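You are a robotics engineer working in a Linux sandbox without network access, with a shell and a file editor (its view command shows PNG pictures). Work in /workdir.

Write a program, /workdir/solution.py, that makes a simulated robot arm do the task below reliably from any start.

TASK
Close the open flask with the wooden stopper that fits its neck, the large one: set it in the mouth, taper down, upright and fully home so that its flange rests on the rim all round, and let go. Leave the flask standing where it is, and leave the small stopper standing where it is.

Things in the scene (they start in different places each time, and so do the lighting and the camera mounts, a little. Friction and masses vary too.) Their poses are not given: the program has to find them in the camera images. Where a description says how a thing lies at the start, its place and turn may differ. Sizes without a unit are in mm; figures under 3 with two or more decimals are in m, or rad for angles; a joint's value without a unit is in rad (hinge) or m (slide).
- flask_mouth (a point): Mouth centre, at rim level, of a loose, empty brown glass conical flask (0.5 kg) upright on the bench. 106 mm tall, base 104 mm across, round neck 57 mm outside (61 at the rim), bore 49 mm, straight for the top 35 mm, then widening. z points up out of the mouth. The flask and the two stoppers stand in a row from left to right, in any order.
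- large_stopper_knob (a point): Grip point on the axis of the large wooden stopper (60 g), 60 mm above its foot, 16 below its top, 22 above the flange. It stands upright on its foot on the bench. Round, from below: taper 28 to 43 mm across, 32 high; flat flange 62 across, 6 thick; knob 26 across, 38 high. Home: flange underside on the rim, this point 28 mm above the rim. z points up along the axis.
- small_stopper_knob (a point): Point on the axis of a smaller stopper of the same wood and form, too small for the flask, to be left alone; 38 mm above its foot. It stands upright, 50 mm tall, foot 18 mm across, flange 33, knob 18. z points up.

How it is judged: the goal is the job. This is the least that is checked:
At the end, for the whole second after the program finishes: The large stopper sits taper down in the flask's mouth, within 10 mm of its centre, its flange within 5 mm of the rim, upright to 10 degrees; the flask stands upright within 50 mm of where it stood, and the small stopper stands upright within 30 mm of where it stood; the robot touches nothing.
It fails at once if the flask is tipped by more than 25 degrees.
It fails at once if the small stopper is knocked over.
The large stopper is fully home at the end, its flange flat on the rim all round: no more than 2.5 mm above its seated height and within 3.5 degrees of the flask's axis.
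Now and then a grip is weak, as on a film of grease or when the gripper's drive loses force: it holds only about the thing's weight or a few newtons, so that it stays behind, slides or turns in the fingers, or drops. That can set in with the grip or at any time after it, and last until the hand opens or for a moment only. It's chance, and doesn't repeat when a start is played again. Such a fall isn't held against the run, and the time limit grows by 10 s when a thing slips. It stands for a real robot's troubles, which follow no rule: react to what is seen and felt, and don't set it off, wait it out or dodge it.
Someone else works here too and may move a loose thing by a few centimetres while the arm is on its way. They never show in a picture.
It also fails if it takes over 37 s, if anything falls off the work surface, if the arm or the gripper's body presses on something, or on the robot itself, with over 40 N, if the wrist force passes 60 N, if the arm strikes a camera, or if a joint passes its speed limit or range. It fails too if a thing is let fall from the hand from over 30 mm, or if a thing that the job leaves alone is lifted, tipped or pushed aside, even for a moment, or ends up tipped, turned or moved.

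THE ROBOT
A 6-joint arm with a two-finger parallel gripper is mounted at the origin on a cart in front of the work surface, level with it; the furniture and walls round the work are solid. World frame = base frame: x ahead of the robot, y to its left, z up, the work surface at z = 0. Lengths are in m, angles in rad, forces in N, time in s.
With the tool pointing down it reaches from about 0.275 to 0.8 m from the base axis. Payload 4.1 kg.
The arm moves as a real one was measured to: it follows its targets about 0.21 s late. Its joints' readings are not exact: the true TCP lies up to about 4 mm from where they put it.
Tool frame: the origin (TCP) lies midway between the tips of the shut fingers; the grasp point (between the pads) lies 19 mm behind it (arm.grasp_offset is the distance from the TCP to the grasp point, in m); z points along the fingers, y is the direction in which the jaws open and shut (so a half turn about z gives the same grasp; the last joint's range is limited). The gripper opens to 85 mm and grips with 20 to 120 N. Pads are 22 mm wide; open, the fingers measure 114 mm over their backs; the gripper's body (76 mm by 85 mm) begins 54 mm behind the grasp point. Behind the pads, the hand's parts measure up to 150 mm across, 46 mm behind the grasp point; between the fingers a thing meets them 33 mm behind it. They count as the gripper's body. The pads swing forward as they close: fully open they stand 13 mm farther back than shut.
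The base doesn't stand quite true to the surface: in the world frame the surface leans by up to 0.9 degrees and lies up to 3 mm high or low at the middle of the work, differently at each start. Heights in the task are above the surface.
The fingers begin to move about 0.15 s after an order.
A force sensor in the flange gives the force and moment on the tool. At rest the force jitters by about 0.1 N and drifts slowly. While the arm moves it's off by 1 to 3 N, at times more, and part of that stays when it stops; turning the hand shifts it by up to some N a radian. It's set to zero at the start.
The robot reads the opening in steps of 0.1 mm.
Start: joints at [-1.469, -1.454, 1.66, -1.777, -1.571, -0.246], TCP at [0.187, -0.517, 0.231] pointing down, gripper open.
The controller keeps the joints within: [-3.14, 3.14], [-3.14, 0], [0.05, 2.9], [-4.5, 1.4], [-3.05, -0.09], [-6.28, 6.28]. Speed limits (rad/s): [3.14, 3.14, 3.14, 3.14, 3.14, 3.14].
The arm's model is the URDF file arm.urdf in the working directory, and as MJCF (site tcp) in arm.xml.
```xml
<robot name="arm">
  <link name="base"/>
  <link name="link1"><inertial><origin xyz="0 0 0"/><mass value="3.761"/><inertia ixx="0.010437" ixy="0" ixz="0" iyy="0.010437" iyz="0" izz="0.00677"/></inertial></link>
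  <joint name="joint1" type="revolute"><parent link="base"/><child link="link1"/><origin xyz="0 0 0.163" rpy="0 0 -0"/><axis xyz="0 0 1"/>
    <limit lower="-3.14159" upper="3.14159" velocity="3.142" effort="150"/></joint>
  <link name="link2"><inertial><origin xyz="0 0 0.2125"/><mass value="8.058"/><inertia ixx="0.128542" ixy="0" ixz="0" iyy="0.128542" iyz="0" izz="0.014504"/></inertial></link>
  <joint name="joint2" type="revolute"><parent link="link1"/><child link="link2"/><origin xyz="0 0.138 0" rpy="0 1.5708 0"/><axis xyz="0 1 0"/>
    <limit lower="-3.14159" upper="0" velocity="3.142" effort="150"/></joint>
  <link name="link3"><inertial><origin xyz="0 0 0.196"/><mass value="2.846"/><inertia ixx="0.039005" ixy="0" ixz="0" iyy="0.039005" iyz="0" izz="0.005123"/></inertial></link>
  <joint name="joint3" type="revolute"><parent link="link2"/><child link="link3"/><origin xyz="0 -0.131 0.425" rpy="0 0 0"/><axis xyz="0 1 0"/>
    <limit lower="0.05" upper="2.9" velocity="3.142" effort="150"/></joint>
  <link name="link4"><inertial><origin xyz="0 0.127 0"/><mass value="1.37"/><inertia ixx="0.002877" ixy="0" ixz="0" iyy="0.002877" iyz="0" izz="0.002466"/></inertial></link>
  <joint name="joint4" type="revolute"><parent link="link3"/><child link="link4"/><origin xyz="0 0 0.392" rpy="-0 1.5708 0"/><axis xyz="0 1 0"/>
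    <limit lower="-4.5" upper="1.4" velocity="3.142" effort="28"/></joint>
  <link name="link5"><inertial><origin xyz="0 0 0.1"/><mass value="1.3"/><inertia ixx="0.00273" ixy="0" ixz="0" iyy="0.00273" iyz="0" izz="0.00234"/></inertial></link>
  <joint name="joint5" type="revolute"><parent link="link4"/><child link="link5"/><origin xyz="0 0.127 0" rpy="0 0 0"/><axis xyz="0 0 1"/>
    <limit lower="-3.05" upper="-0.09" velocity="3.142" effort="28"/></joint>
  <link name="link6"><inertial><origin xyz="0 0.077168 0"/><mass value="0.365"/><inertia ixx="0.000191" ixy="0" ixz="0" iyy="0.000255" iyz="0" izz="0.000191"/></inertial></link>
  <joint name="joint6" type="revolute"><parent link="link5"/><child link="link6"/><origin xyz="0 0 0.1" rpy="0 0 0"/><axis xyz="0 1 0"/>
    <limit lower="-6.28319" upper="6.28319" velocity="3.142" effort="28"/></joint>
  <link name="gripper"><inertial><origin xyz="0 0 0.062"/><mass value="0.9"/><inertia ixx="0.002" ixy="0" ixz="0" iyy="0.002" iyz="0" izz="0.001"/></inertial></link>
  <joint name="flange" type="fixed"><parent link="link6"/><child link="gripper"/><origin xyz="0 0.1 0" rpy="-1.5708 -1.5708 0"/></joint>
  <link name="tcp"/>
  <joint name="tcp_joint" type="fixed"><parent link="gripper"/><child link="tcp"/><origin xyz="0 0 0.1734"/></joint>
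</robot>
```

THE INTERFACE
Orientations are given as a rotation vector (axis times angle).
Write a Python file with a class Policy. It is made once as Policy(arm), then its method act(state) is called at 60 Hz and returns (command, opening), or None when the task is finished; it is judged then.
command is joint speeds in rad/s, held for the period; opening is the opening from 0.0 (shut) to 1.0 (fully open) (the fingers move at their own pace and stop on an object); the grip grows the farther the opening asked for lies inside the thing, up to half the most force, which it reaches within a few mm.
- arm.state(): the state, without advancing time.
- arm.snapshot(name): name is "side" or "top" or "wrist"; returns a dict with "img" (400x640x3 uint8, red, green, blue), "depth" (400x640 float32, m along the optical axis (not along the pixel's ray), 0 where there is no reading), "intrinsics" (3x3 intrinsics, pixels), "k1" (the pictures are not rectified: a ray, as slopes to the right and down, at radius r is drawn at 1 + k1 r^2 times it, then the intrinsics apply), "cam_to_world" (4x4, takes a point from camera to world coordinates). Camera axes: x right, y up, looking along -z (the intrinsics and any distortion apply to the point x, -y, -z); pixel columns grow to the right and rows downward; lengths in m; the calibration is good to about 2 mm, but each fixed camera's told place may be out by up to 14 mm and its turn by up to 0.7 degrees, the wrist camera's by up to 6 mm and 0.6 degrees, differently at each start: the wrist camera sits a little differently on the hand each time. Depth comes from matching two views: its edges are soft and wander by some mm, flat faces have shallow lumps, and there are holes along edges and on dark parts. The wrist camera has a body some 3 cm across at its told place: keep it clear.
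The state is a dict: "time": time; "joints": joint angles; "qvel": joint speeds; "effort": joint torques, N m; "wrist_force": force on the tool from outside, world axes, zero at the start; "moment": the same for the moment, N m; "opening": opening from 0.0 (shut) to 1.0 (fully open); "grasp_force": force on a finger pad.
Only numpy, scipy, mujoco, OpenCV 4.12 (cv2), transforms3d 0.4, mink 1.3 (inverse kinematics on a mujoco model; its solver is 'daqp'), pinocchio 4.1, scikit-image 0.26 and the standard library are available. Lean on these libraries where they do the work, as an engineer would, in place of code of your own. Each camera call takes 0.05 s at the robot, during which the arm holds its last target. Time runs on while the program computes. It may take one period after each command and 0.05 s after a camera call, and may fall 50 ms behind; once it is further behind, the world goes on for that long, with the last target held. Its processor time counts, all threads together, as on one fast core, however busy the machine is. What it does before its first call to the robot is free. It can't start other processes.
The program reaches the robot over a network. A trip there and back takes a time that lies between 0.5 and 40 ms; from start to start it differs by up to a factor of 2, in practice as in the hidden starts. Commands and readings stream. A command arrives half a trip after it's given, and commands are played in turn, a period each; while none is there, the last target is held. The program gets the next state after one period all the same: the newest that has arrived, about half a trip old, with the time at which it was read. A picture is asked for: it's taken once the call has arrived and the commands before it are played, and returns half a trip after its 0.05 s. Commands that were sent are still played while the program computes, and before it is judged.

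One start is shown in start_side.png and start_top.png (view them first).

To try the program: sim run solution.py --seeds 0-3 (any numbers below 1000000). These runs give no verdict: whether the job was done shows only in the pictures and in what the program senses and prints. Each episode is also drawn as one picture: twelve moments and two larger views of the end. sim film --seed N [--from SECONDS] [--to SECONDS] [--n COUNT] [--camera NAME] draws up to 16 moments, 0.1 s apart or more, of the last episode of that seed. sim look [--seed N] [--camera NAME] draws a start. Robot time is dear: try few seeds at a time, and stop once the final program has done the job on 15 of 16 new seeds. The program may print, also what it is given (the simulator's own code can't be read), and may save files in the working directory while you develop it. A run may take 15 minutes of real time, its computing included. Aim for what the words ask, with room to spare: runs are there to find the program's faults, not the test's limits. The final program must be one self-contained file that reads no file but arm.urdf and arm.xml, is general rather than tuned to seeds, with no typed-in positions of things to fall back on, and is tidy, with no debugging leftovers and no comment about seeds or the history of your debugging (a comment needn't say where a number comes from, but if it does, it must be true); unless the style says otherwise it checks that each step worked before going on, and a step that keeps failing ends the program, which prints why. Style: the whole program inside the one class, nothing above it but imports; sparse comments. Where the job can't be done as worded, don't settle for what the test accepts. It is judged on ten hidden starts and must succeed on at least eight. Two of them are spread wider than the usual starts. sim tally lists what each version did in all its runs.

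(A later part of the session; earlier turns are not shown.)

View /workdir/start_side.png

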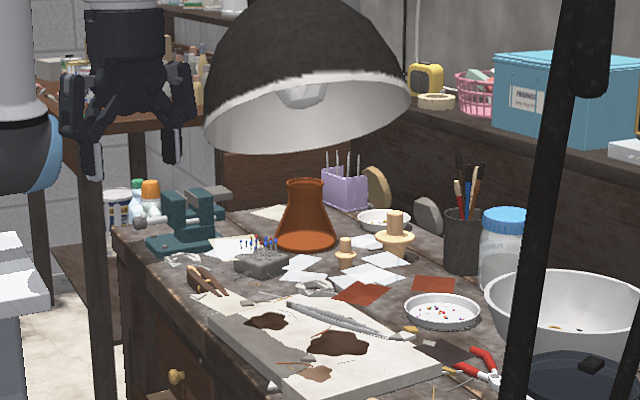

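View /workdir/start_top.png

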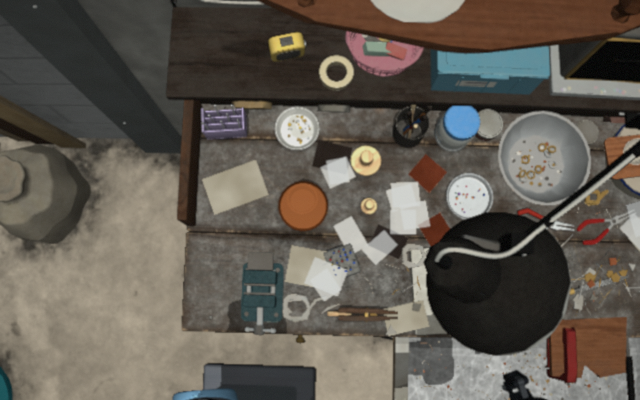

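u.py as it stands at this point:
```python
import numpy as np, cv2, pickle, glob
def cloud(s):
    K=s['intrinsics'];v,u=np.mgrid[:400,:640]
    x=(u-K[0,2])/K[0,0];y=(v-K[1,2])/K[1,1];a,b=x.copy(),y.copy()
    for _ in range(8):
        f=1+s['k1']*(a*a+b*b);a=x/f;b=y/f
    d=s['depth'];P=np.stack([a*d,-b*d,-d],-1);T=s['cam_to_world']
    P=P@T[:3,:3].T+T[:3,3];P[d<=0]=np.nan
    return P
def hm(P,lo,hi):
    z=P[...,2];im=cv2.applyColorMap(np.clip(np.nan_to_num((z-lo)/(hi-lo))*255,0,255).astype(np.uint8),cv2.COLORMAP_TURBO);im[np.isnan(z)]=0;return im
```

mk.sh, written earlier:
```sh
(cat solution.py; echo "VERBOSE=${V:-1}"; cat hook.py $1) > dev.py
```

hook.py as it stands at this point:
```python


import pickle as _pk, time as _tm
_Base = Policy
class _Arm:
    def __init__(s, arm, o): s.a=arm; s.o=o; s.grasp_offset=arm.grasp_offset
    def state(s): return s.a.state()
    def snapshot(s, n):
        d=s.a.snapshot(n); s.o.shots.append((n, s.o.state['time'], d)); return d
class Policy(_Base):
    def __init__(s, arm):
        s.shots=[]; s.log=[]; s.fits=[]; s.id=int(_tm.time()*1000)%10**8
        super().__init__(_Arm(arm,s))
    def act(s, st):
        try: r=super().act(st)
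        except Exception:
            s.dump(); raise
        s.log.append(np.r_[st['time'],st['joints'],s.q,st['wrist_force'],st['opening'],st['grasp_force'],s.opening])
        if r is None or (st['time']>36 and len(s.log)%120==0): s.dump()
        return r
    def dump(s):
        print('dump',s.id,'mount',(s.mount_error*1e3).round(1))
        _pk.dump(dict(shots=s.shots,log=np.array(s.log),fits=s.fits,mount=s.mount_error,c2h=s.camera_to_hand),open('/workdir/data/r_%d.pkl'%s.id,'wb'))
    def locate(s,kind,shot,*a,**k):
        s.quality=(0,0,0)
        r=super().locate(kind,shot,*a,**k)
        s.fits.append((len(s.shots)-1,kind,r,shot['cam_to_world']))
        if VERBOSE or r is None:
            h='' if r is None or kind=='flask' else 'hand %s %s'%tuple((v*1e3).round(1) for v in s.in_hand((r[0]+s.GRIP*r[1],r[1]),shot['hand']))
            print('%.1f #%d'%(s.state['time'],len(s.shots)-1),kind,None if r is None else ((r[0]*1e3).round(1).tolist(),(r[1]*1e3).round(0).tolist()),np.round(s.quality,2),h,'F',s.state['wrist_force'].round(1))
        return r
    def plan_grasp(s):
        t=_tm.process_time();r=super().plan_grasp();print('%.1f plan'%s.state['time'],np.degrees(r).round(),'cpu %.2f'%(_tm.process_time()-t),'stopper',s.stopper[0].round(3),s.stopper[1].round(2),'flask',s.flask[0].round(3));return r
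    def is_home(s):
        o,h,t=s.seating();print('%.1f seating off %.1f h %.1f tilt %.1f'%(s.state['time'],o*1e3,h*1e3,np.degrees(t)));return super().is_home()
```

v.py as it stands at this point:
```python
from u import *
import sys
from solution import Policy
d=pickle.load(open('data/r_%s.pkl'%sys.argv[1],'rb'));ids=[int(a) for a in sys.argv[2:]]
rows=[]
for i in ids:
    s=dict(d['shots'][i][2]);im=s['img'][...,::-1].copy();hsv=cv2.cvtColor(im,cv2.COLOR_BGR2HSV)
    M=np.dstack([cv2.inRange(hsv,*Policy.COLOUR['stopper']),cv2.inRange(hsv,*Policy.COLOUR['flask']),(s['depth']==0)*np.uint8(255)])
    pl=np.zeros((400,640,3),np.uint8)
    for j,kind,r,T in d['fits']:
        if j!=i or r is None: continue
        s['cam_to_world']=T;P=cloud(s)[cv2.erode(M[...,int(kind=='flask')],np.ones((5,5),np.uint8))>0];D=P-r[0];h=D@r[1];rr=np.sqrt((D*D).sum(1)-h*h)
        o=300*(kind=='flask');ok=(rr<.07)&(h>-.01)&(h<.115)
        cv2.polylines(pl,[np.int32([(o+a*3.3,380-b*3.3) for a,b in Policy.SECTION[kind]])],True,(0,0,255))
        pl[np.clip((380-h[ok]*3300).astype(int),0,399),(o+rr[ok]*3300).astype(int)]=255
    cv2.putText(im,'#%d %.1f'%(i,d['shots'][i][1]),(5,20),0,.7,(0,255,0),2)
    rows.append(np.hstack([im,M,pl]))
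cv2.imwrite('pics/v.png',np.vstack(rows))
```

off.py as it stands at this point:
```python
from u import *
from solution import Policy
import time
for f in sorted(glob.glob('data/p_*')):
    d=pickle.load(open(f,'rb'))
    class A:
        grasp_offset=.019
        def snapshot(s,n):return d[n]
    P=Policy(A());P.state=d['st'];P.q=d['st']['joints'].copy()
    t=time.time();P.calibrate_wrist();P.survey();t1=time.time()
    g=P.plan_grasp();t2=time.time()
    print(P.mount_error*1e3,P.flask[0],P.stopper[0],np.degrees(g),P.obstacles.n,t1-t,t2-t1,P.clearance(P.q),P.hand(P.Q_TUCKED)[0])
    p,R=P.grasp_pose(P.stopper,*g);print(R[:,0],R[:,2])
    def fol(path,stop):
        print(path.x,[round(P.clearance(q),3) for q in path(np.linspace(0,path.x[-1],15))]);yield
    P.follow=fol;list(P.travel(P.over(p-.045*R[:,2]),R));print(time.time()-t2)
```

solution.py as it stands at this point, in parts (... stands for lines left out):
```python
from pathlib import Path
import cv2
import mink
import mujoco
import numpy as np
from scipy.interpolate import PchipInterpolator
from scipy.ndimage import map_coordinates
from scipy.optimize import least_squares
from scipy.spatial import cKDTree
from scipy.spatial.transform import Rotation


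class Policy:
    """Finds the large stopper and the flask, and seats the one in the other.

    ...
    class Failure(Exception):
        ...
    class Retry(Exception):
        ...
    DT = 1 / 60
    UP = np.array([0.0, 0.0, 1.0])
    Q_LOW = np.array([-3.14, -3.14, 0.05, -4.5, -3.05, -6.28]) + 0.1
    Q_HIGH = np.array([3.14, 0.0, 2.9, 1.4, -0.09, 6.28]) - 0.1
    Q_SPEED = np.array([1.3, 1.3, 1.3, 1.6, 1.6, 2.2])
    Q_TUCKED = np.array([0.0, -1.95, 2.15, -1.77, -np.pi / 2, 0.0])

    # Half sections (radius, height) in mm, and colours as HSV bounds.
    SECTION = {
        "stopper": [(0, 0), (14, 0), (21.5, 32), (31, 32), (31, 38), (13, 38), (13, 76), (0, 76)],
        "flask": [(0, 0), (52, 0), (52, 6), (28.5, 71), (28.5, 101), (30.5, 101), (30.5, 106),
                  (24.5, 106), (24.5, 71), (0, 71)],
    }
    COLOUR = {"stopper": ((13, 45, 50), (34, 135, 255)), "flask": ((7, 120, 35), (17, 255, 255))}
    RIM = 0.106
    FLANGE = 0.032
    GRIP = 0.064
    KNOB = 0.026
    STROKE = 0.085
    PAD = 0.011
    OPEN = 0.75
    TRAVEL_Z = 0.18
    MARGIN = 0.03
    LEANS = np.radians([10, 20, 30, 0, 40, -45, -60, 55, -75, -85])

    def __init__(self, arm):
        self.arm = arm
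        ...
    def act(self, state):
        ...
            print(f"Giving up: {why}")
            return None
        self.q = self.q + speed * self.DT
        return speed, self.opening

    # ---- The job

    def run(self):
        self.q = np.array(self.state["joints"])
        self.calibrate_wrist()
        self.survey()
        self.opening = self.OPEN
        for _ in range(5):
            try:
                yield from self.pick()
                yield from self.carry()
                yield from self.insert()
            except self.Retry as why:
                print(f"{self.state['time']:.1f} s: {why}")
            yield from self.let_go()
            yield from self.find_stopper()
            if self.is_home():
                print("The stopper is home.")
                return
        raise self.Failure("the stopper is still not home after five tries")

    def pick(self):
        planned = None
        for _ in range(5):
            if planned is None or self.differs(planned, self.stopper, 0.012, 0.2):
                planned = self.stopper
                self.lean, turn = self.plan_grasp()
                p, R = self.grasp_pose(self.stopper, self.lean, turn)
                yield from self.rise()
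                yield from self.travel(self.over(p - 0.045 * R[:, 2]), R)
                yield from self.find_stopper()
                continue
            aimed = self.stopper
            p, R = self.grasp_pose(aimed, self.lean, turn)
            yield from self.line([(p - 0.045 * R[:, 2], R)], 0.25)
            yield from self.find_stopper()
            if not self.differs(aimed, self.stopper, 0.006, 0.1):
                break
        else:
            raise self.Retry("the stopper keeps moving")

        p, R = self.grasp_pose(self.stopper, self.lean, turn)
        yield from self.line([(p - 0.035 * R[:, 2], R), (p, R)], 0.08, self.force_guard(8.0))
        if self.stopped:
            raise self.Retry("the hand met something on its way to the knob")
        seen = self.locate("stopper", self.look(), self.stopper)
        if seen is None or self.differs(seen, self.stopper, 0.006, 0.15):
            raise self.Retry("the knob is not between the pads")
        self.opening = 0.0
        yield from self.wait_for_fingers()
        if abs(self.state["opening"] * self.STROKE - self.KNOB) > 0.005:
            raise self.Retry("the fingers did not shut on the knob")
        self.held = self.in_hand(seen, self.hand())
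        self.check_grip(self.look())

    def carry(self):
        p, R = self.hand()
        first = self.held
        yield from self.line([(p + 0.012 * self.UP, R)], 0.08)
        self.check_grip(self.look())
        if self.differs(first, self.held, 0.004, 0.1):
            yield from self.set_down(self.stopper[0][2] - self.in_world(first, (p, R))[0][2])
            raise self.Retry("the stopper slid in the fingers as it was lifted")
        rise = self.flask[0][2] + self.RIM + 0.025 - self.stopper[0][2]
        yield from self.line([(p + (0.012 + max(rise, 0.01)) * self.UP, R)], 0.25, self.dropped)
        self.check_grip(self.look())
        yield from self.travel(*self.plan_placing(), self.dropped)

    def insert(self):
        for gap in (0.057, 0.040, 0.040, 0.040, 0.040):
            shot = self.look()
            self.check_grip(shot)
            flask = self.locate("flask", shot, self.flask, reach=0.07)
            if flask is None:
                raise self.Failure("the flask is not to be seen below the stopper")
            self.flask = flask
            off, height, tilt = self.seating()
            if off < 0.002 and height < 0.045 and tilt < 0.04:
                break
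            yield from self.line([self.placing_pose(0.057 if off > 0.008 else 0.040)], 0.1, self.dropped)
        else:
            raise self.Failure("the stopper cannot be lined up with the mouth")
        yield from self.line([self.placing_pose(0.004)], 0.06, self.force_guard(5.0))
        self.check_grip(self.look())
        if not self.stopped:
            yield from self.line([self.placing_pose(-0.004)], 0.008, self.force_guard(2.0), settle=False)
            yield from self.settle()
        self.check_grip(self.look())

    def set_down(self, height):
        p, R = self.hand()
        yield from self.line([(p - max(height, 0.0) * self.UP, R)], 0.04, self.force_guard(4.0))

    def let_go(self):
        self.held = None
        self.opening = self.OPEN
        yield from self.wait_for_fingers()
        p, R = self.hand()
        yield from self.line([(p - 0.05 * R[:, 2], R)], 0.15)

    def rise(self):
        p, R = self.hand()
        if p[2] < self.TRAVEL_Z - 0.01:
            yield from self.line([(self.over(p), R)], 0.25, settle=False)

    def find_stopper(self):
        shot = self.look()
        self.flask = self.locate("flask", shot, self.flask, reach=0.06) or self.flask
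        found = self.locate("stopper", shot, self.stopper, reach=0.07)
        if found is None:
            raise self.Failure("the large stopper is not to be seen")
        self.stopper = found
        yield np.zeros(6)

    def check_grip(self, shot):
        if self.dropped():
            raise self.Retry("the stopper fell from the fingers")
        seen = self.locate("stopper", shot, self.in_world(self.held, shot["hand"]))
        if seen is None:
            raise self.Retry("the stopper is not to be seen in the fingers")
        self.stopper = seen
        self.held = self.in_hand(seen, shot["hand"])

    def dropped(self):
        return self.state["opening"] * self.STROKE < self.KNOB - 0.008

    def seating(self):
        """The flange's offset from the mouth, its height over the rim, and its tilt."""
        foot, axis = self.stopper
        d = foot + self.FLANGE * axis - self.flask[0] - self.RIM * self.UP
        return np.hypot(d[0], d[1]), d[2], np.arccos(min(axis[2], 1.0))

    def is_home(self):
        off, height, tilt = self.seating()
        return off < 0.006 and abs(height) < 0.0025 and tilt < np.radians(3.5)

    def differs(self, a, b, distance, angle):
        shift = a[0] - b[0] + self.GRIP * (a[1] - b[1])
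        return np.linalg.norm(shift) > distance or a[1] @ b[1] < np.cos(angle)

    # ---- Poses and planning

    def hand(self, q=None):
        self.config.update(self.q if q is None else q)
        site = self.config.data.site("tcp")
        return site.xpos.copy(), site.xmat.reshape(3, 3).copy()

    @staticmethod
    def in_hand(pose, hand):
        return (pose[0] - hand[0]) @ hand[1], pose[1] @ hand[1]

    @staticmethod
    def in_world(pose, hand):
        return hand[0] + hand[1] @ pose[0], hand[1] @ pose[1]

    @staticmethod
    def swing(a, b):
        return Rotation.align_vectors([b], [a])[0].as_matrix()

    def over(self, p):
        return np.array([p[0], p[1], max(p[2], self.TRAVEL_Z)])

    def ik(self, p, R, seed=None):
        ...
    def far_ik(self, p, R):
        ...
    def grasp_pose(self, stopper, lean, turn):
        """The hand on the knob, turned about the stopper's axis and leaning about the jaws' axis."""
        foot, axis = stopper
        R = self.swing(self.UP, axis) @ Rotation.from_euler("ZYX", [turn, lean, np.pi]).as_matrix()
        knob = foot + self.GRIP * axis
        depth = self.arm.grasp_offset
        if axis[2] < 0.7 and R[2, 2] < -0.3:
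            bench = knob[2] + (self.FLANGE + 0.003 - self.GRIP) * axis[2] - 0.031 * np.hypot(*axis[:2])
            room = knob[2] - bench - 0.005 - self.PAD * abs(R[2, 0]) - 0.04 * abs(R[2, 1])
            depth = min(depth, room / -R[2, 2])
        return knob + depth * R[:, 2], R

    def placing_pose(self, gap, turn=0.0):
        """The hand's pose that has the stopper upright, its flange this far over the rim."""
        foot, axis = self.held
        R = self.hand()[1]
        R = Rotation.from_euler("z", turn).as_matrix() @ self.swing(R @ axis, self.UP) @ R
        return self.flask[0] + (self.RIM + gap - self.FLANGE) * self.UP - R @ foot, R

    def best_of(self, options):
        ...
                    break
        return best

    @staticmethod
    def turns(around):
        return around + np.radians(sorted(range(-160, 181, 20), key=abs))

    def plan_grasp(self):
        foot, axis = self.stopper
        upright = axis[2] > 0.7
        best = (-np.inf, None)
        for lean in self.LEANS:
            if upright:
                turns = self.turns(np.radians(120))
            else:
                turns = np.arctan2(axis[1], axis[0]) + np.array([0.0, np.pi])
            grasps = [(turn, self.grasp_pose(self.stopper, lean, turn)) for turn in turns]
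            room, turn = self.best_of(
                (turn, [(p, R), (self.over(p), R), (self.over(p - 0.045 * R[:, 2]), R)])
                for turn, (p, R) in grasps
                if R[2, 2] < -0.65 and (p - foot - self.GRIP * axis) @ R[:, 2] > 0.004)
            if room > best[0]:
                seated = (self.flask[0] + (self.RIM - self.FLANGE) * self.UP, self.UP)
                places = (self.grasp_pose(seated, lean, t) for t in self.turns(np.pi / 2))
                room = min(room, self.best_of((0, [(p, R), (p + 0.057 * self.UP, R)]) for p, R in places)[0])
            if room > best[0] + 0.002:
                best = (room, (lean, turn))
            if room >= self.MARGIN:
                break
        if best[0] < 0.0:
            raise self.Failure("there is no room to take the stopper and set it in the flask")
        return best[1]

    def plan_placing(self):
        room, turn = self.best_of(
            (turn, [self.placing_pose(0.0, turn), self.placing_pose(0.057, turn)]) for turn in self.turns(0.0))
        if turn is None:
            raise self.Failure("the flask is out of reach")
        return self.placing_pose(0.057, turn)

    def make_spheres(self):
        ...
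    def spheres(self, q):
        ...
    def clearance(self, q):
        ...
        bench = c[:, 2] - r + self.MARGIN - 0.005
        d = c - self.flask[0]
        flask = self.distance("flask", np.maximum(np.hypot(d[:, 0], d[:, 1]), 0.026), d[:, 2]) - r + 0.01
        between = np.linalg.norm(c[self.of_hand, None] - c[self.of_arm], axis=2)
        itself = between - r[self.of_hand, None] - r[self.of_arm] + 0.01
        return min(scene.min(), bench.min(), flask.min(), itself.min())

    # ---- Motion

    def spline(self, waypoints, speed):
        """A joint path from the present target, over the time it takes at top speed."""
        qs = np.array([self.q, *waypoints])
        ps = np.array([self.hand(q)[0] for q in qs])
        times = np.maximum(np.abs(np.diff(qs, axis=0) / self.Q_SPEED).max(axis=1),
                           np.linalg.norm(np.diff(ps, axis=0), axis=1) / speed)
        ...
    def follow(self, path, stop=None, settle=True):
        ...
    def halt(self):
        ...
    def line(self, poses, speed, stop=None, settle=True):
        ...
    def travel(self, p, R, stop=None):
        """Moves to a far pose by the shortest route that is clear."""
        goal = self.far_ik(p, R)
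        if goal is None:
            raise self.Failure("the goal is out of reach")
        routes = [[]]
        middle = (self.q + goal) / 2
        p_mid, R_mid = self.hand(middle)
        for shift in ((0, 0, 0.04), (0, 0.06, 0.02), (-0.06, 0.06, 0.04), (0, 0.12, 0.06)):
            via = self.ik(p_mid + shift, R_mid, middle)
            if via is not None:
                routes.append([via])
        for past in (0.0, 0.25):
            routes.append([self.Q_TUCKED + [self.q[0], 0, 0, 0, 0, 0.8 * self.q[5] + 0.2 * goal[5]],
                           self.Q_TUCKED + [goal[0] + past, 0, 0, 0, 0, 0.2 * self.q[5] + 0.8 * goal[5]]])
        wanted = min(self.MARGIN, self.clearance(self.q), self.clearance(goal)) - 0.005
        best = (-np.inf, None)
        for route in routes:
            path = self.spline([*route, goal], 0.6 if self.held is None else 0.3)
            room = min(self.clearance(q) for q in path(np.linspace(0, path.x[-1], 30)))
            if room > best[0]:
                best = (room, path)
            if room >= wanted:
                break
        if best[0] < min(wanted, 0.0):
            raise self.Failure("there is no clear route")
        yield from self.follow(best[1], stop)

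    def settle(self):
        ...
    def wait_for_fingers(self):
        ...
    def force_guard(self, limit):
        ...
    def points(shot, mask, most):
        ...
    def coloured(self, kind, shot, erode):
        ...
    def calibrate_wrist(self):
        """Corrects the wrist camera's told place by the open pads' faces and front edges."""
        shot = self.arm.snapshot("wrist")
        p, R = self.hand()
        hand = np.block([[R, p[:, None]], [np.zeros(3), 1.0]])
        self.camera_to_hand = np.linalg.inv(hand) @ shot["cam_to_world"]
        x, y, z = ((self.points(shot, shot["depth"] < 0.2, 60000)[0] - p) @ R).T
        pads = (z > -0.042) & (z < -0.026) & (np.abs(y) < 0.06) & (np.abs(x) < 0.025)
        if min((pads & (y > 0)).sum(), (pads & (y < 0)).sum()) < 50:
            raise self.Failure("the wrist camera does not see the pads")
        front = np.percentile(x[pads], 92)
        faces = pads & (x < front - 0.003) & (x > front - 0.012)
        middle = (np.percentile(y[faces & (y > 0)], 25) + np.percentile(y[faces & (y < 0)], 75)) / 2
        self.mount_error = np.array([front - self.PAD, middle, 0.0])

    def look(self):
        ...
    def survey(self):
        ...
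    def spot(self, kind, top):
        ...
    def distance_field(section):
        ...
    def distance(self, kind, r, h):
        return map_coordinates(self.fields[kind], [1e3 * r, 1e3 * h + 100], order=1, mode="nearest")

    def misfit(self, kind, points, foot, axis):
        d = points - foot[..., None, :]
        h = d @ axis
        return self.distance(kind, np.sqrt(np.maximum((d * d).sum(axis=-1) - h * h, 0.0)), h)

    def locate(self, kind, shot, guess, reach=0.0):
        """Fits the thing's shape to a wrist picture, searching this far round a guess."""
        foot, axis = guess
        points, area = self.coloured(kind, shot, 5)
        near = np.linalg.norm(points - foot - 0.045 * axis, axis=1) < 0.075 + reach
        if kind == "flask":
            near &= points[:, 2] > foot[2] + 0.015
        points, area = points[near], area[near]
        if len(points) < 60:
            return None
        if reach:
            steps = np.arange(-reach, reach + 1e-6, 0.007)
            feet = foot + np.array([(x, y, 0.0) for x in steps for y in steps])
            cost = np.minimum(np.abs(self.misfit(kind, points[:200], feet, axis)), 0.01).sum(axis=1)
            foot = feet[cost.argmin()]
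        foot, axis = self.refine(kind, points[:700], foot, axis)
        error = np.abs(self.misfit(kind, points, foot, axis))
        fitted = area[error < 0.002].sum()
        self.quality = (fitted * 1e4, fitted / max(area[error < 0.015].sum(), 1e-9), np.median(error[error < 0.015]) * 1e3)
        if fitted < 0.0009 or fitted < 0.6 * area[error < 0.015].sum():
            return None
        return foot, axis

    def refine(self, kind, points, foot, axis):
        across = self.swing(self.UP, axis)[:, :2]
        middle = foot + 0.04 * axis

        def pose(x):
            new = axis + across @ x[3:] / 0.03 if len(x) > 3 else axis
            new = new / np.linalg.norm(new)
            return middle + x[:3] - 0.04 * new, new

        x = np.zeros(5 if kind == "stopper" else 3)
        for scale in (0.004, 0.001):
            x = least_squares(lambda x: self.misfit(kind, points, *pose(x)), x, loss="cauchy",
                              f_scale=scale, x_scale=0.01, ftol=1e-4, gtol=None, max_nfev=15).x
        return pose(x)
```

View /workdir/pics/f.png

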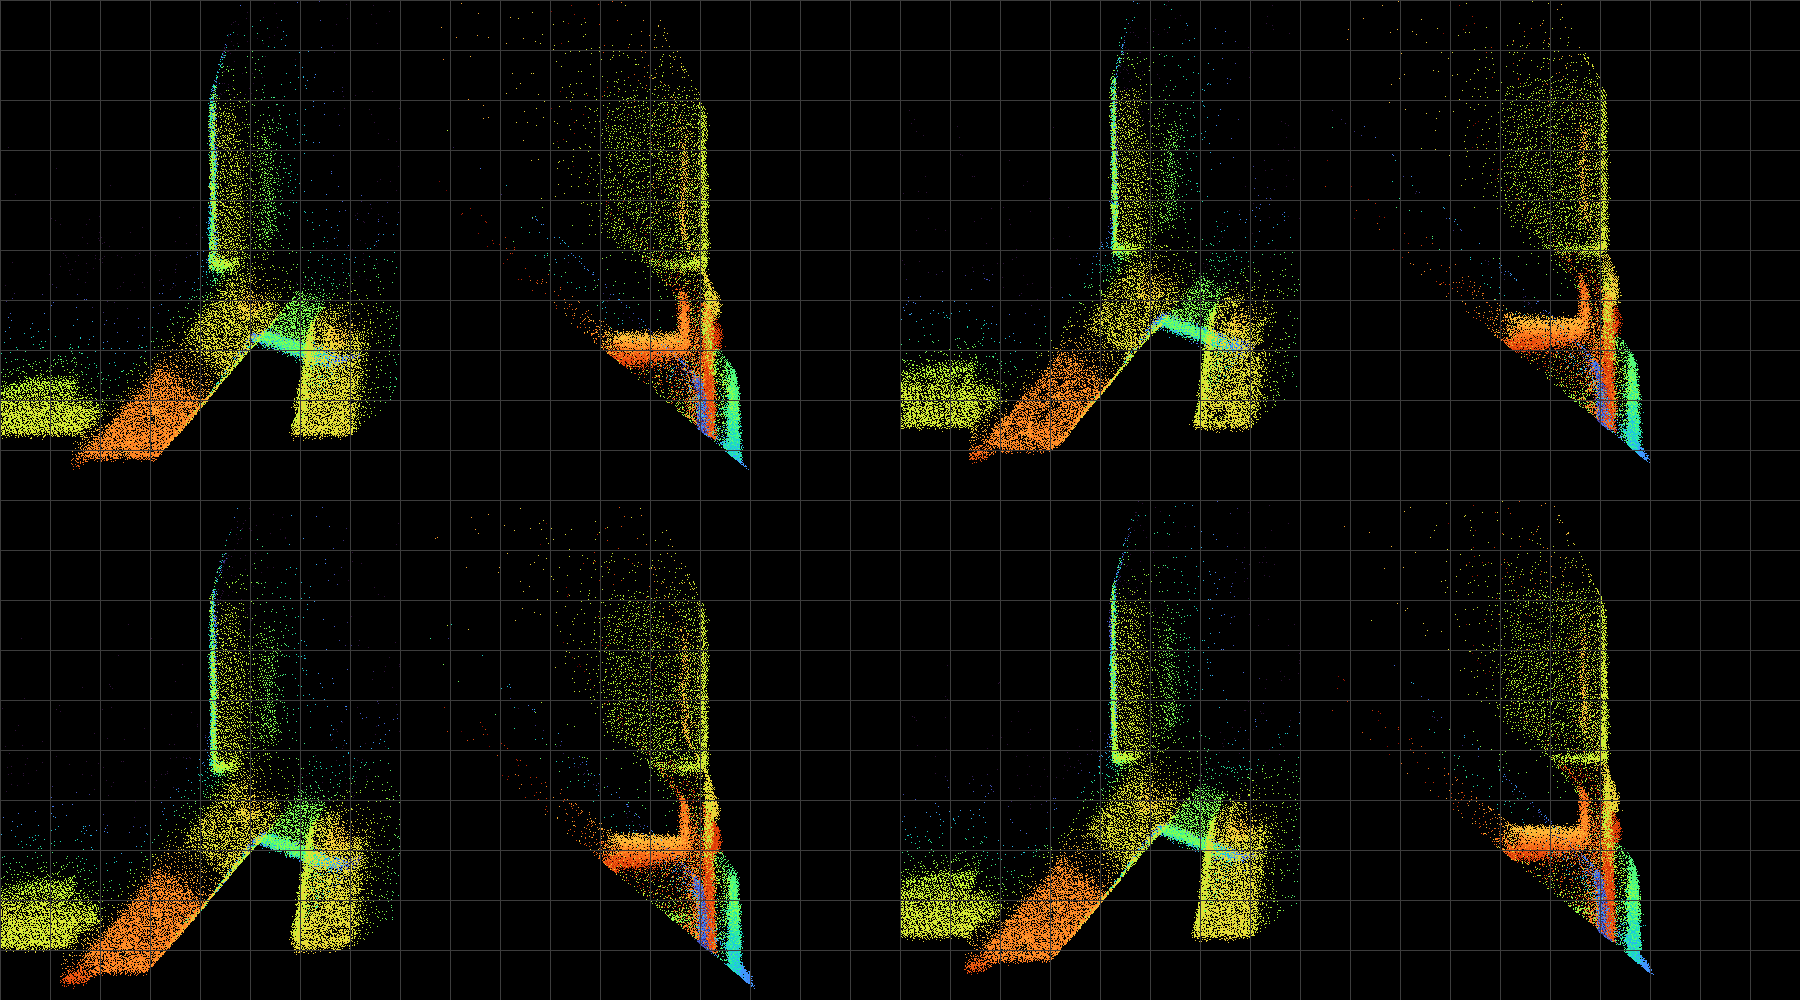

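```bash
cd /workdir; cat > ed.py <<'E'
s=open('solution.py').read()
def rep(a,b):
    global s
    assert s.count(a)==1,(s.count(a),a)
    s=s.replace(a,b)
def between(a,b,new):
    global s
    i=s.index(a);j=s.index(b,i);s=s[:i]+new+s[j:]
between('        "flask": [(0, 0)','    RIM =','''        "flask": [(0, 0), (52, 0), (52, 10), (28.3, 70), (28.3, 98), (30.5, 103), (30.5, 106),
                  (24.5, 106), (24.5, 70), (48, 10), (48, 6), (0, 6)],
    }
    COLOUR = {"stopper": ((10, 45, 45), (34, 128, 255)), "flask": ((7, 129, 30), (18, 255, 255))}
''')
rep('''    PAD = 0.011
''','''    PAD_EDGE = 0.011
    PAD_BACK = -0.051
    HOVER_GAP = 0.057
''')
rep("self.PAD * abs","self.PAD_EDGE * abs")
rep('''        self.mount_error = np.array([front - self.PAD, middle, 0.0])
''','''        ends = ((np.abs(np.abs(y - middle) - 0.0455) < 0.002) & (np.abs(x - front + 0.005) < 0.003)
                & (np.abs(z - self.PAD_BACK) < 0.009))
        back = np.median(z[ends]) if ends.sum() > 10 else self.PAD_BACK
        self.mount_error = np.array([front - self.PAD_EDGE, middle, back - self.PAD_BACK])
''')
rep("faces and front edges","faces, edges and back ends")
between('    def run(self):','    def dropped(self):','''    def run(self):
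        self.q = np.array(self.state["joints"])
        self.calibrate_wrist()
        self.survey()
        self.opening = self.OPEN
        for _ in range(5):
            try:
                yield from self.reach()
                yield from self.grasp()
                yield from self.carry()
                yield from self.insert()
            except self.Retry as why:
                print(f"{self.state['time']:.1f} s: {why}")
            yield from self.let_go()
            yield from self.find_stopper()
            if self.is_home():
                print("The stopper is home.")
                return
        raise self.Failure("the stopper is still not home after five tries")

    def reach(self):
        """Brings the open hand to just short of the knob, following the stopper if it has moved."""
        plan = None
        for _ in range(8):
            aimed = self.stopper
            if plan is None or aimed[1] @ axis < 0.98 or self.best_of([(0, self.taking(*plan))])[0] < room - 0.015:
                room, plan = self.plan_grasp()
                axis = aimed[1]
            p, R = self.taking(*plan)[1]
            here, facing = self.hand()
            close = np.linalg.norm((p - here)[:2]) < 0.06 and Rotation.from_matrix(R @ facing.T).magnitude() < 0.3
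            if close:
                level = np.r_[p[:2], max(p[2], min(here[2], p[2] + 0.03))]
                yield from self.line([(level, R), (p, R)], 0.25)
            else:
                yield from self.rise()
                yield from self.travel(self.over(p), R)
            yield from self.find_stopper()
            if close and not self.differs(aimed, self.stopper, 0.006, 0.1):
                self.plan = plan
                return
        raise self.Failure("the stopper does not keep still")

    def grasp(self):
        p, R = self.grasp_pose(self.stopper, *self.plan)
        yield from self.line([(p - 0.035 * R[:, 2], R), (p, R)], 0.08, self.force_guard(8.0))
        if self.stopped:
            raise self.Retry("the hand met something on its way to the knob")
        seen = self.locate("stopper", self.look(), self.stopper)
        if seen is None or self.differs(seen, self.stopper, 0.005, 0.15):
            raise self.Retry("the knob is not between the pads")
        self.opening = 0.0
        yield from self.wait_for_fingers()
        if abs(self.state["opening"] * self.STROKE - self.KNOB) > 0.005:
            raise self.Retry("the fingers did not shut on the knob")
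        if self.state["grasp_force"] < 15.0:
            raise self.Retry("the grip is weak")
        self.held = self.in_hand(seen, self.hand())
        self.check_grip(self.look())

    def carry(self):
        p, R = self.hand()
        taken, start = self.held, self.flange()[2]
        top = max(self.flask[0][2] + self.RIM + self.HOVER_GAP - start, 0.02)
        for lift, speed in ((0.012, 0.08), (top, 0.25)):
            yield from self.line([(p + lift * self.UP, R)], speed, self.dropped)
            self.check_grip(self.look())
            if self.differs(taken, self.held, 0.004, 1.0):
                yield from self.set_down(self.flange()[2] - start)
                raise self.Retry("the stopper slid in the fingers as it was lifted")
        yield from self.travel(*self.plan_placing(), self.dropped)

    def insert(self):
        """Lowers the stopper in stages, looking at it and the flask before each."""
        pressed = False
        for _ in range(10):
            shot = self.look()
            self.check_grip(shot)
            flask = self.locate("flask", shot, self.flask, reach=0.07)
            if flask is None:
                yield from self.search_flask()
                continue
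            self.flask = flask
            off, height, tilt = self.seating()
            if pressed and height < 0.0025:
                return
            pressed = False
            if off > 0.008 or tilt > 0.15:
                p, R = self.hand()
                clear = p + max(self.HOVER_GAP - height, 0.0) * self.UP
                yield from self.line([(clear, R), self.placing_pose(self.HOVER_GAP)], 0.15, self.dropped)
            elif height > 0.045 or (height > 0.03 and (off > 0.002 or tilt > 0.04)):
                yield from self.line([self.placing_pose(0.040)], 0.1, self.dropped)
            elif height > 0.007:
                yield from self.line([self.placing_pose(0.004)], 0.06, self.force_guard(5.0))
            else:
                yield from self.line([self.placing_pose(-0.004)], 0.007, self.force_guard(2.0))
                pressed = True
        raise self.Failure("the stopper does not go into the mouth")

    def set_down(self, height):
        p, R = self.hand()
        if height > 0.015:
            yield from self.line([(p - (height - 0.006) * self.UP, R)], 0.2, self.force_guard(8.0))
            if self.stopped:
                return
        yield from self.line([(p - max(height, 0.0) * self.UP, R)], 0.02, self.force_guard(3.0))

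    def let_go(self):
        self.held = None
        if self.opening < self.OPEN:
            self.opening = self.OPEN
            yield from self.wait_for_fingers()
        p, R = self.hand()
        yield from self.line([(p - 0.045 * R[:, 2], R)], 0.15)

    def rise(self):
        p, R = self.hand()
        if p[2] < self.TRAVEL_Z - 0.01:
            yield from self.line([(self.over(p), R)], 0.25, settle=False)

    def find_stopper(self):
        """Looks where the stopper was, then all round, then with the top camera."""
        for _ in range(3):
            shot = self.look()
            self.flask = self.locate("flask", shot, self.flask, reach=0.06) or self.flask
            found = self.locate("stopper", shot, self.stopper, reach=0.05) or self.search_stopper(shot)
            if found:
                self.stopper = found
                return
            found = yield from self.spot_again("stopper")
            self.stopper = found
            yield from self.travel(*self.taking(*self.plan_grasp()[1])[2])
        raise self.Failure("the large stopper is not to be seen")

    def search_flask(self):
        self.flask = yield from self.spot_again("flask")
        yield from self.travel(*self.plan_placing(), self.dropped)

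    def spot_again(self, kind):
        yield from self.rise()
        yield from self.travel(*self.hand(self.Q_TUCKED + [self.q[0], 0, 0, 0, 0, self.q[5]]))
        found = self.spot(kind, self.arm.snapshot("top"))
        if found is None:
            raise self.Failure(f"the {kind} is not to be seen from above")
        return found

    def check_grip(self, shot):
        expected = self.in_world(self.held, shot["hand"])
        if self.dropped():
            self.stopper = expected
            raise self.Retry("the stopper fell from the fingers")
        self.stopper = self.locate("stopper", shot, expected) or expected
        self.held = self.in_hand(self.stopper, shot["hand"])

''')
between('    def seating(self):','    def differs','''    def flange(self):
        return self.stopper[0] + self.FLANGE * self.stopper[1]

    def seating(self):
        """The flange's offset from the mouth, its height over the rim, and its tilt."""
        d = self.flange() - self.flask[0] - self.RIM * self.UP
        return np.hypot(d[0], d[1]), d[2], np.arccos(min(self.stopper[1][2], 1.0))

    def is_home(self):
        off, height, tilt = self.seating()
        return off < 0.006 and -0.006 < height < 0.0025 and tilt < np.radians(3.5)

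''')
rep('''    def placing_pose(''','''    def taking(self, lean, turn):
        """The hand on the knob, just short of it, and at travelling height."""
        p, R = self.grasp_pose(self.stopper, lean, turn)
        short = p - 0.045 * R[:, 2]
        return [(p, R), (short, R), (self.over(short), R)]

    def placing_pose(''')
between("            grasps = [(turn","            if room > best[0]:",'''            grasps = ((turn, self.taking(lean, turn)) for turn in turns)
            room, turn = self.best_of((turn, poses) for turn, poses in grasps if self.reaches_knob(*poses[0]))
''')
rep('''    def plan_grasp(self):
        foot, axis = self.stopper
''','''    def reaches_knob(self, p, R):
        foot, axis = self.stopper
        return R[2, 2] < -0.65 and (p - foot - self.GRIP * axis) @ R[:, 2] > 0.004

    def plan_grasp(self):
        """The first lean with room both at the stopper and at the flask: (room, (lean, turn))."""
        axis = self.stopper[1]
''')
rep('''                room = min(room, self.best_of((0, [(p, R), (p + 0.057 * self.UP, R)]) for p, R in places)[0])
''','''                options = ((0, [(p, R), (p + self.HOVER_GAP * self.UP, R)]) for p, R in places)
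                room = min(room, self.best_of(options)[0])
''')
rep('''set it in the flask")
        return best[1]''','''set it in the flask")
        return min(best[0], self.MARGIN), best[1]''')
rep('''        room, turn = self.best_of(
            (turn, [self.placing_pose(0.0, turn), self.placing_pose(0.057, turn)]) for turn in self.turns(0.0))
        if turn is None:
            raise self.Failure("the flask is out of reach")
        return self.placing_pose(0.057, turn)''','''        room, turn = self.best_of((turn, [self.placing_pose(gap, turn) for gap in (0.0, self.HOVER_GAP)])
                                  for turn in self.turns(0.0))
        if room < -0.01:
            raise self.Failure("there is no room for the hand at the flask")
        return self.placing_pose(self.HOVER_GAP, turn)''')
rep('''    # ---- Motion
''','''    def load_clearance(self, q):
        if self.held is None:
            return np.inf
        foot, axis = self.in_world(self.held, self.hand(q))
        c, r = foot + np.outer([0.012, 0.035], axis), np.array([0.018, 0.031])
        d = c - self.flask[0]
        flask = self.distance("flask", np.maximum(np.hypot(d[:, 0], d[:, 1]), 0.026), d[:, 2])
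        return (np.minimum(self.obstacles.query(c)[0], flask + 0.01) - r).min()

    # ---- Motion
''')
rep('''        wanted = min(self.MARGIN, self.clearance(self.q), self.clearance(goal)) - 0.005
''','''
        def room_at(q):
            return min(self.clearance(q), self.load_clearance(q))

        wanted = min(self.MARGIN, room_at(self.q), room_at(goal)) - 0.005
''')
rep("min(self.clearance(q) for q in path","min(room_at(q) for q in path")
between('    def locate(','    def refine(','''    def locate(self, kind, shot, guess, reach=0.0):
        """Fits the thing's shape to a wrist picture, searching this far round a guess."""
        foot, axis = guess
        points, area = self.coloured(kind, shot, 5)
        near = np.linalg.norm(points - foot - 0.045 * axis, axis=1) < 0.075 + reach
        points, area = points[near], area[near]
        if len(points) < 60:
            return None
        if reach:
            steps = np.arange(-reach, reach + 1e-6, 0.007)
            feet = foot + np.array([(x, y, 0.0) for x in steps for y in steps])
            cost = np.minimum(np.abs(self.misfit(kind, points[:200], feet, axis)), 0.01).sum(axis=1)
            foot = feet[cost.argmin()]
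        pose = self.refine(kind, points[:700], foot, axis)
        return pose if self.support(kind, points, area, pose) else None

    def search_stopper(self, shot):
        """Tries every way the stopper can rest: on its foot, on either side, or in the mouth."""
        points, area = self.coloured("stopper", shot, 5)
        raised = (points[:, 2] > 0.012) & (points[:, 2] < 0.17)
        points, area = points[raised], area[raised]
        if len(points) < 60:
            return None
        rests = [(0.035, self.UP), (self.RIM + 0.003, self.UP)]
        for tilt in np.radians([62, 115]):
            rests += [(0.029, Rotation.from_euler("yz", [tilt, turn]).apply(self.UP))
                      for turn in np.radians(range(0, 360, 30))]
        places = np.unique(np.round(points[:400, :2] / 0.01), axis=0) * 0.01
        guesses = []
        for height, axis in rests:
            feet = np.c_[places, np.full(len(places), height)] - 0.035 * axis
            score = np.maximum(0.006 - np.abs(self.misfit("stopper", points[:400], feet, axis)), 0.0) @ area[:400]
            guesses.append((score.max(), feet[score.argmax()], axis))
        best = (0.0, None)
        for _, foot, axis in sorted(guesses, key=lambda guess: -guess[0])[:5]:
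            near = np.linalg.norm(points - foot - 0.035 * axis, axis=1) < 0.065
            if near.sum() > 40:
                pose = self.refine("stopper", points[near][:400], foot, axis)
                best = max(best, (self.support("stopper", points, area, pose), pose), key=lambda fit: fit[0])
        return best[1]

    def support(self, kind, points, area, pose):
        """The seen area that lies on the shape, or zero if the fit is poor."""
        error = np.abs(self.misfit(kind, points, *pose))
        fitted = area[error < 0.002].sum()
        return fitted if fitted > max(0.001, 0.75 * area[error < 0.015].sum()) else 0.0

''')
open('solution.py','w').write(s)
h=open('hook.py').read()
h=h.replace("np.degrees(r).round()","round(r[0],3),np.degrees(r[1]).round()")
h+='''    def support(s,kind,points,area,pose):
        e=np.abs(s.misfit(kind,points,*pose));f=area[e<.002].sum();s.quality=(f*1e4,f/max(area[e<.015].sum(),1e-9))
        return super().support(kind,points,area,pose)
    def search_stopper(s,shot):
        t=_tm.process_time();r=super().search_stopper(shot);print('search',r,'cpu',_tm.process_time()-t);s.fits.append((len(s.shots)-1,'stopper',r,shot['cam_to_world']));return r
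'''
open('hook.py','w').write(h)
E
python3 ed.py; sed -i 's/g=P.plan_grasp()/g=P.plan_grasp()[1]/; s/def fol.*//; s/.*path.x.*//; s/.*P.follow.*//; s/.*grasp_pose.*//' off.py; python3 off.py; cat > re.py.txt <<'E'
E
rm re.py.txt; cat > refit.py <<'E'
from u import *
import sys
from solution import Policy
d=pickle.load(open('data/r_%s.pkl'%sys.argv[1],'rb'))
P=Policy(None)
for j,kind,r,T in d['fits']:
    if r is None: continue
    s=dict(d['shots'][j][2]);s['cam_to_world']=T
    if kind=='flask':
        n=P.locate(kind,s,r,.06);print(j,kind,(r[0]*1e3).round(1),n and (n[0]*1e3).round(1))
    elif j in (3,4,13):print(j,r,P.search_stopper(s))
E
python3 refit.py 16609225
```

```text
[-2.17999948  2.32417525 -2.24993812] [ 0.56898145 -0.07974151  0.        ] [ 0.62798803 -0.29577009  0.        ] [ 20. 100.] 8863 0.22046422958374023 0.056493520736694336 0.04042172419240892 [0.32664065 0.13399936 0.20644839]
[-3.98224728  1.12653718  0.76655405] [ 0.60959422 -0.2208928   0.        ] [ 0.65063973 -0.01077051  0.        ] [ 20. 220.] 9165 0.19265151023864746 0.07949113845825195 0.04042172302993153 [0.32664065 0.13399936 0.20644839]
[ 1.14165919  0.58521239 -2.50881058] [ 0.608987  -0.2575192  0.       ] [ 0.48808129 -0.26943242  0.        ] [ 10. 120.] 8902 0.24524974822998047 0.009390830993652344 0.040229270587408966 [0.32664065 0.13399936 0.20644839]
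[-1.69241797 -3.61465035 -0.87778277] [ 0.56787556 -0.29815584  0.        ] [ 0.61009476 -0.17451864  0.        ] [ 20. 120.] 8203 0.1876964569091797 0.03815031051635742 0.04112548952234384 [0.32664065 0.13399936 0.20644839]
3 (array([ 0.61640424, -0.29628979,  0.00280942]), array([ 0.00182257, -0.00922387,  0.9999558 ])) (array([ 0.61535378, -0.29722567,  0.00287917]), array([1.28214992e-02, 7.36222612e-04, 9.99917530e-01]))
4 (array([ 0.61674009, -0.29630251,  0.0026169 ]), array([ 0.01116526, -0.0050049 ,  0.99992514])) (array([ 0.61647603, -0.29635522,  0.00258547]), array([ 0.01466169, -0.00579385,  0.99987573]))
9 flask [571.3 -74.2   4.6] [571.4 -70.3   4.5]
10 flask [571.6 -74.1   4.5] [571.3 -70.1   4.8]
13 flask [571.4 -75.    7. ] [568.6 -72.    6.3]
13 (array([ 0.57079334, -0.07372204,  0.07832258]), array([ 0.01231939, -0.01380646,  0.99982879])) None
14 flask [571.8 -75.6   6. ] [568.9 -73.7   7.8]
15 flask [572.2 -75.6   7. ] [571.9 -75.2  14.9]
20 flask [571.6 -75.3   4.7] [570.  -71.4   4.6]
21 flask [571.8 -74.8   4.5] [569.6 -71.6   5. ]
24 flask [571.8 -75.5   6.3] [568.9 -73.1   6.9]
```

```bash
cd /workdir; cat > edlib.py <<'E'
s=open('solution.py').read()
def rep(a,b):
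    global s
    assert s.count(a)==1,(s.count(a),a)
    s=s.replace(a,b)
def between(a,b,new):
    global s
    i=s.index(a);j=s.index(b,i);s=s[:i]+new+s[j:]
def save(): open('solution.py','w').write(s)
E
cat > ed.py <<'E'
from edlib import *
between('        "flask": [(0, 0)','    }','''        "flask": [(0, 0), (52, 0), (52, 10), (28.3, 70), (28.3, 98), (30.5, 103), (30.5, 106), (0, 106)],
''')
rep("Half sections","Outlines")
rep('''        pose = self.refine(kind, points[:700], foot, axis)
        return pose if''','''        pose = foot, axis
        if kind == "flask":
            pose = self.refine(kind, points[:400], *pose)
            outside = ~self.through_mouth(points, shot, pose[0]) & (points[:, 2] > pose[0][2] + 0.012)
            points, area = points[outside], area[outside]
            if len(points) < 60:
                return None
        pose = self.refine(kind, points[:900], *pose)
        return pose if''')
rep('''    def search_stopper(''','''    def through_mouth(self, points, shot, foot):
        """Which points lie inside the flask, seen through its mouth."""
        eye, mouth = shot["cam_to_world"][:3, 3], foot + self.RIM * self.UP
        crossing = eye + (points - eye) * ((mouth[2] - eye[2]) / (points[:, 2:] - eye[2]))
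        return np.linalg.norm(crossing - mouth, axis=1) < 0.026

    def search_stopper(''')
between('''        """Tries every way''','    def support','''        """Fits the stopper, in every way it can rest, to each wood-coloured lump of its size."""
        points, area = self.coloured("stopper", shot, 5)
        raised = (points[:, 2] > 0.012) & (points[:, 2] < 0.17)
        points, area = points[raised], area[raised]
        if len(points) < 60:
            return None
        tree = cKDTree(points)
        count, labels = connected_components(tree.sparse_distance_matrix(tree, 0.007, output_type="coo_matrix"))
        axes = [self.UP, -self.UP] + [Rotation.from_euler("yz", [tilt, turn], degrees=True).apply(self.UP)
                                      for tilt in (30, 62, 115) for turn in range(0, 360, 30)]
        shifts = 0.008 * (np.indices((5, 5, 4)).reshape(3, -1).T - [2, 2, 3])
        best = (0.0, None)
        for label in np.flatnonzero(np.abs(np.bincount(labels, area, count) - 0.004) < 0.003):
            lump = points[labels == label]
            guesses = []
            for axis in axes:
                feet = lump.mean(axis=0) + shifts - 0.035 * axis
                cost = np.minimum(np.abs(self.misfit("stopper", lump[:80], feet, axis)), 0.008).mean(axis=1)
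                guesses.append((cost.min(), feet[cost.argmin()], axis))
            for _, foot, axis in sorted(guesses, key=lambda guess: guess[0])[:4]:
                pose = self.refine("stopper", lump[:400], foot, axis)
                best = max(best, (self.support("stopper", points, area, pose), pose), key=lambda fit: fit[0])
        return best[1]

''')
rep("from scipy.spatial import","from scipy.sparse.csgraph import connected_components\nfrom scipy.spatial import")
save()
E
python3 ed.py; sed -i 's/np.maximum(np.hypot(d\[:, 0\], d\[:, 1\]), 0.026)/np.hypot(d[:, 0], d[:, 1])/' solution.py; time python3 refit.py 16609225
```

```text
3 (array([ 0.61640424, -0.29628979,  0.00280942]), array([ 0.00182257, -0.00922387,  0.9999558 ])) (array([ 0.61537784, -0.29726441,  0.00289372]), array([0.01238594, 0.00137631, 0.99992234]))
4 (array([ 0.61674009, -0.29630251,  0.0026169 ]), array([ 0.01116526, -0.0050049 ,  0.99992514])) (array([ 0.616476  , -0.29635975,  0.00258768]), array([ 0.01477018, -0.00562746,  0.99987508]))
9 flask [571.3 -74.2   4.6] [571.3 -74.7   4.7]
10 flask [571.6 -74.1   4.5] [571.6 -74.6   4.8]
13 flask [571.4 -75.    7. ] [571.3 -74.7   5.2]
13 (array([ 0.57079334, -0.07372204,  0.07832258]), array([ 0.01231939, -0.01380646,  0.99982879])) (array([ 0.57089478, -0.07367106,  0.07829551]), array([ 0.01213506, -0.01367547,  0.99983285]))
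14 flask [571.8 -75.6   6. ] [571.7 -75.4   4.8]
15 flask [572.2 -75.6   7. ] [572.  -75.5   5.7]
20 flask [571.6 -75.3   4.7] [571.5 -75.3   4.3]
21 flask [571.8 -74.8   4.5] [571.9 -75.    4.3]
24 flask [571.8 -75.5   6.3] [571.7 -75.5   4.9]

real	0m2.487s
user	0m2.995s
sys	0m0.259s
```

```bash
cd /workdir; V=0 sh mk.sh; sim run dev.py --seeds 1-6
```

```text
seed 1: ran (21.19 s, 1.17 s of it while the program computed)
  peaks (forces smoothed over 0.04 s; joint_speed as a share of its limit): {'wrist_N': 2.78, 'joint_speed': 0.57}
  printed:
    0.0 plan 0.03 [ 20. 120.] cpu 0.04 stopper [ 0.61  -0.175  0.   ] [0. 0. 1.] flask [ 0.568 -0.298  0.   ]
    3.0 #3 stopper None [12.25  0.2 ]  F [-8.4  9.5 -1.9]
    search (array([ 0.62513489, -0.18929109, -0.00331807]), array([0.03478369, 0.01158796, 0.99932768])) cpu 0.376507315
    4.4 #4 stopper None [12.9  0.2]  F [-8.5  9.8 -1.9]
    search (array([ 0.62541273, -0.18881292, -0.0027859 ]), array([0.02303484, 0.00946444, 0.99968986])) cpu 0.2117316469999999
    5.8 #5 stopper None [21.91  0.64]  F [-8.   9.6 -1.8]
    5.8 s: the knob is not between the pads
    6.9 #6 stopper None [15.56  0.25]  F [-8.3  9.8 -2.5]
    search (array([ 0.62592252, -0.18865631, -0.002887  ]), array([0.01204946, 0.00504571, 0.99991467])) cpu 0.33498658999999975
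    6.9 seating off 148.9 h -72.6 tilt 0.7
    6.9 plan 0.03 [ 30. 120.] cpu 0.07 stopper [ 0.626 -0.189 -0.003] [0.01 0.01 1.  ] flask [ 0.584 -0.331 -0.004]
    8.1 #7 stopper None [13.39  0.25]  F [-8.2  9.6 -3. ]
    search (array([ 0.62568169, -0.18828104, -0.0027909 ]), array([1.40474203e-02, 6.29541418e-04, 9.99901132e-01])) cpu 0.18367213999999965
    9.5 #8 stopper None [12.83  0.25]  F [-8.5 10.  -3. ]
    9.5 s: the knob is not between the pads
    10.5 #9 stopper None [13.68  0.22]  F [-8.4  9.9 -3.6]
    search (array([ 0.62568286, -0.18830781, -0.00286466]), array([0.01915861, 0.00258845, 0.99981311])) cpu 0.21124316399999987
    10.5 seating off 150.3 h -76.4 tilt 1.1
    10.5 plan 0.03 [ 30. 120.] cpu 0.07 stopper [ 0.626 -0.188 -0.003] [0.02 0.   1.  ] flask [ 0.584 -0.333 -0.001]
    11.2 #10 stopper None [11.7  0.2]  F [-8.3 10.1 -4. ]
    search (array([ 0.62560972, -0.1887431 , -0.0027595 ]), array([0.01716425, 0.00695273, 0.99982851])) cpu 0.08778600499999989
    12.5 #11 stopper None [13.16  0.27]  F [-8.5 10.2 -2.7]
    12.5 s: the knob is not between the pads
    13.5 #12 stopper None [14.08  0.23]  F [-8.3 10.1 -3.1]
    search (array([ 0.62542857, -0.18879174, -0.00282326]), array([0.02251341, 0.00517745, 0.99973313])) cpu 0.155737287
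    13.5 seating off 150.0 h -76.9 tilt 1.3
    13.5 plan 0.03 [ 30. 120.] cpu 0.11 stopper [ 0.625 -0.189 -0.003] [0.02 0.01 1.  ] flask [ 0.585 -0.333  0.   ]
    14.2 #13 stopper None [14.41  0.25]  F [-8.3 10.  -3.1]
    search (array([ 0.62560156, -0.18895366, -0.00280585]), array([0.01574644, 0.01252501, 0.99979757])) cpu 0.11558840400000037
    15.6 #14 stopper None [12.34  0.24]  F [-8.6 10.1 -3.5]
    15.6 s: the knob is not between the pads
    16.6 #15 stopper None [11.25  0.2 ]  F [-8.2 10.4 -3.3]
    search (array([ 0.625667  , -0.18794886, -0.00286461]), array([ 0.01764285, -0.00222262,  0.99984188])) cpu 0.12287312199999967
    16.6 seating off 150.7 h -77.2 tilt 1.0
    16.6 plan 0.03 [ 30. 120.] cpu 0.09 stopper [ 0.626 -0.188 -0.003] [ 0.02 -0.    1.  ] flask [ 0.585 -0.333  0.   ]
    17.3 #16 stopper None [12.27  0.2 ]  F [-8.9 10.1 -3.7]
    search (array([ 0.62598535, -0.18915788, -0.00273767]), array([0.01352959, 0.01495168, 0.99979668])) cpu 0.0954851329999995
    18.6 #17 stopper None [26.59  0.72]  F [-8.5 10.3 -3.4]
    18.6 s: the knob is not between the pads
    19.7 #18 stopper None [18.59  0.34]  F [-8.6  9.6 -3.4]
    search (array([ 0.62551805, -0.18842244, -0.00279648]), array([0.02020963, 0.00330055, 0.99979032])) cpu 0.1796671519999995
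    19.7 seating off 150.1 h -76.4 tilt 1.2
    Giving up: the stopper is still not home after five tries
    dump 16983905 mount [-1.7 -3.5 -0.8]
seed 2: ran (16.96 s, 0.2 s of it while the program computed)
  peaks (forces smoothed over 0.04 s; joint_speed as a share of its limit): {'wrist_N': 6.09, 'joint_speed': 0.65}; upsets: ['large_stopper was moved 19 mm at 2.5 s']
  printed:
    0.0 plan 0.029 [ 40. 220.] cpu 0.29 stopper [ 0.651 -0.011  0.   ] [0. 0. 1.] flask [ 0.61  -0.221  0.   ]
    3.0 #3 flask None [0 0 0]  F [-2.5 -1.7 -1.1]
    4.3 #4 flask None [0 0 0]  F [-2.1 -1.5 -0.9]
    15.6 seating off 0.2 h -0.3 tilt 1.0
    The stopper is home.
    dump 16983879 mount [-4.   1.1  0.8]
seed 3: ran (16.47 s, 0.13 s of it while the program computed)
  peaks (forces smoothed over 0.04 s; joint_speed as a share of its limit): {'wrist_N': 5.41, 'joint_speed': 0.75}; upsets: ['large_stopper was moved 25 mm at 1.6 s']
  printed:
    0.0 plan 0.03 [ 10. 120.] cpu 0.01 stopper [ 0.488 -0.269  0.   ] [0. 0. 1.] flask [ 0.609 -0.258  0.   ]
    15.1 seating off 0.2 h -0.1 tilt 0.3
    The stopper is home.
    dump 16983608 mount [ 1.2  0.6 -2.5]
seed 4: ran (17.34 s, 0.1 s of it while the program computed)
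  peaks (forces smoothed over 0.04 s; joint_speed as a share of its limit): {'wrist_N': 2.93, 'joint_speed': 0.58}
  printed:
    0.0 plan 0.03 [ 10. 120.] cpu 0.03 stopper [ 0.604 -0.061  0.   ] [0. 0. 1.] flask [ 0.528 -0.272  0.   ]
    4.3 #4 flask None [5.07 0.95]  F [ 6.9  5.7 -0.3]
    15.9 seating off 0.2 h -0.5 tilt 0.7
    The stopper is home.
    dump 16983776 mount [1.5 0.6 5.3]
seed 5: ran (16.47 s, 0.08 s of it while the program computed)
  peaks (forces smoothed over 0.04 s; joint_speed as a share of its limit): {'wrist_N': 6.05, 'joint_speed': 0.75}
  printed:
    0.0 plan 0.03 [ 10. 120.] cpu 0.01 stopper [ 0.519 -0.259  0.   ] [0. 0. 1.] flask [ 0.587 -0.125  0.   ]
    15.1 seating off 0.2 h -1.9 tilt 1.1
    The stopper is home.
    dump 17020782 mount [4.8 1.8 2.6]
seed 6: ran (17.62 s, 0.22 s of it while the program computed)
  peaks (forces smoothed over 0.04 s; joint_speed as a share of its limit): {'wrist_N': 6.3, 'joint_speed': 0.55}
  printed:
    0.0 plan 0.03 [40. 80.] cpu 0.32 stopper [ 0.546 -0.383  0.   ] [0. 0. 1.] flask [ 0.553 -0.079  0.   ]
    3.1 #3 flask None [0 0 0]  F [-6.  -7.9  3. ]
    4.3 #4 flask None [0 0 0]  F [-6.1 -8.5  3.4]
    16.2 seating off 0.1 h -0.0 tilt 1.4
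    The stopper is home.
    dump 17021649 mount [ 0.5  2.2 -4.3]
seed 1 drawn, picture: /workdir/pics/film_11_1.png
seed 2 drawn, picture: /workdir/pics/film_11_2.png
seed 3 drawn, picture: /workdir/pics/film_11_3.png
seed 4 drawn, picture: /workdir/pics/film_11_4.png
seed 5 drawn, picture: /workdir/pics/film_11_5.png
seed 6 drawn, picture: /workdir/pics/film_11_6.png
6 run
```

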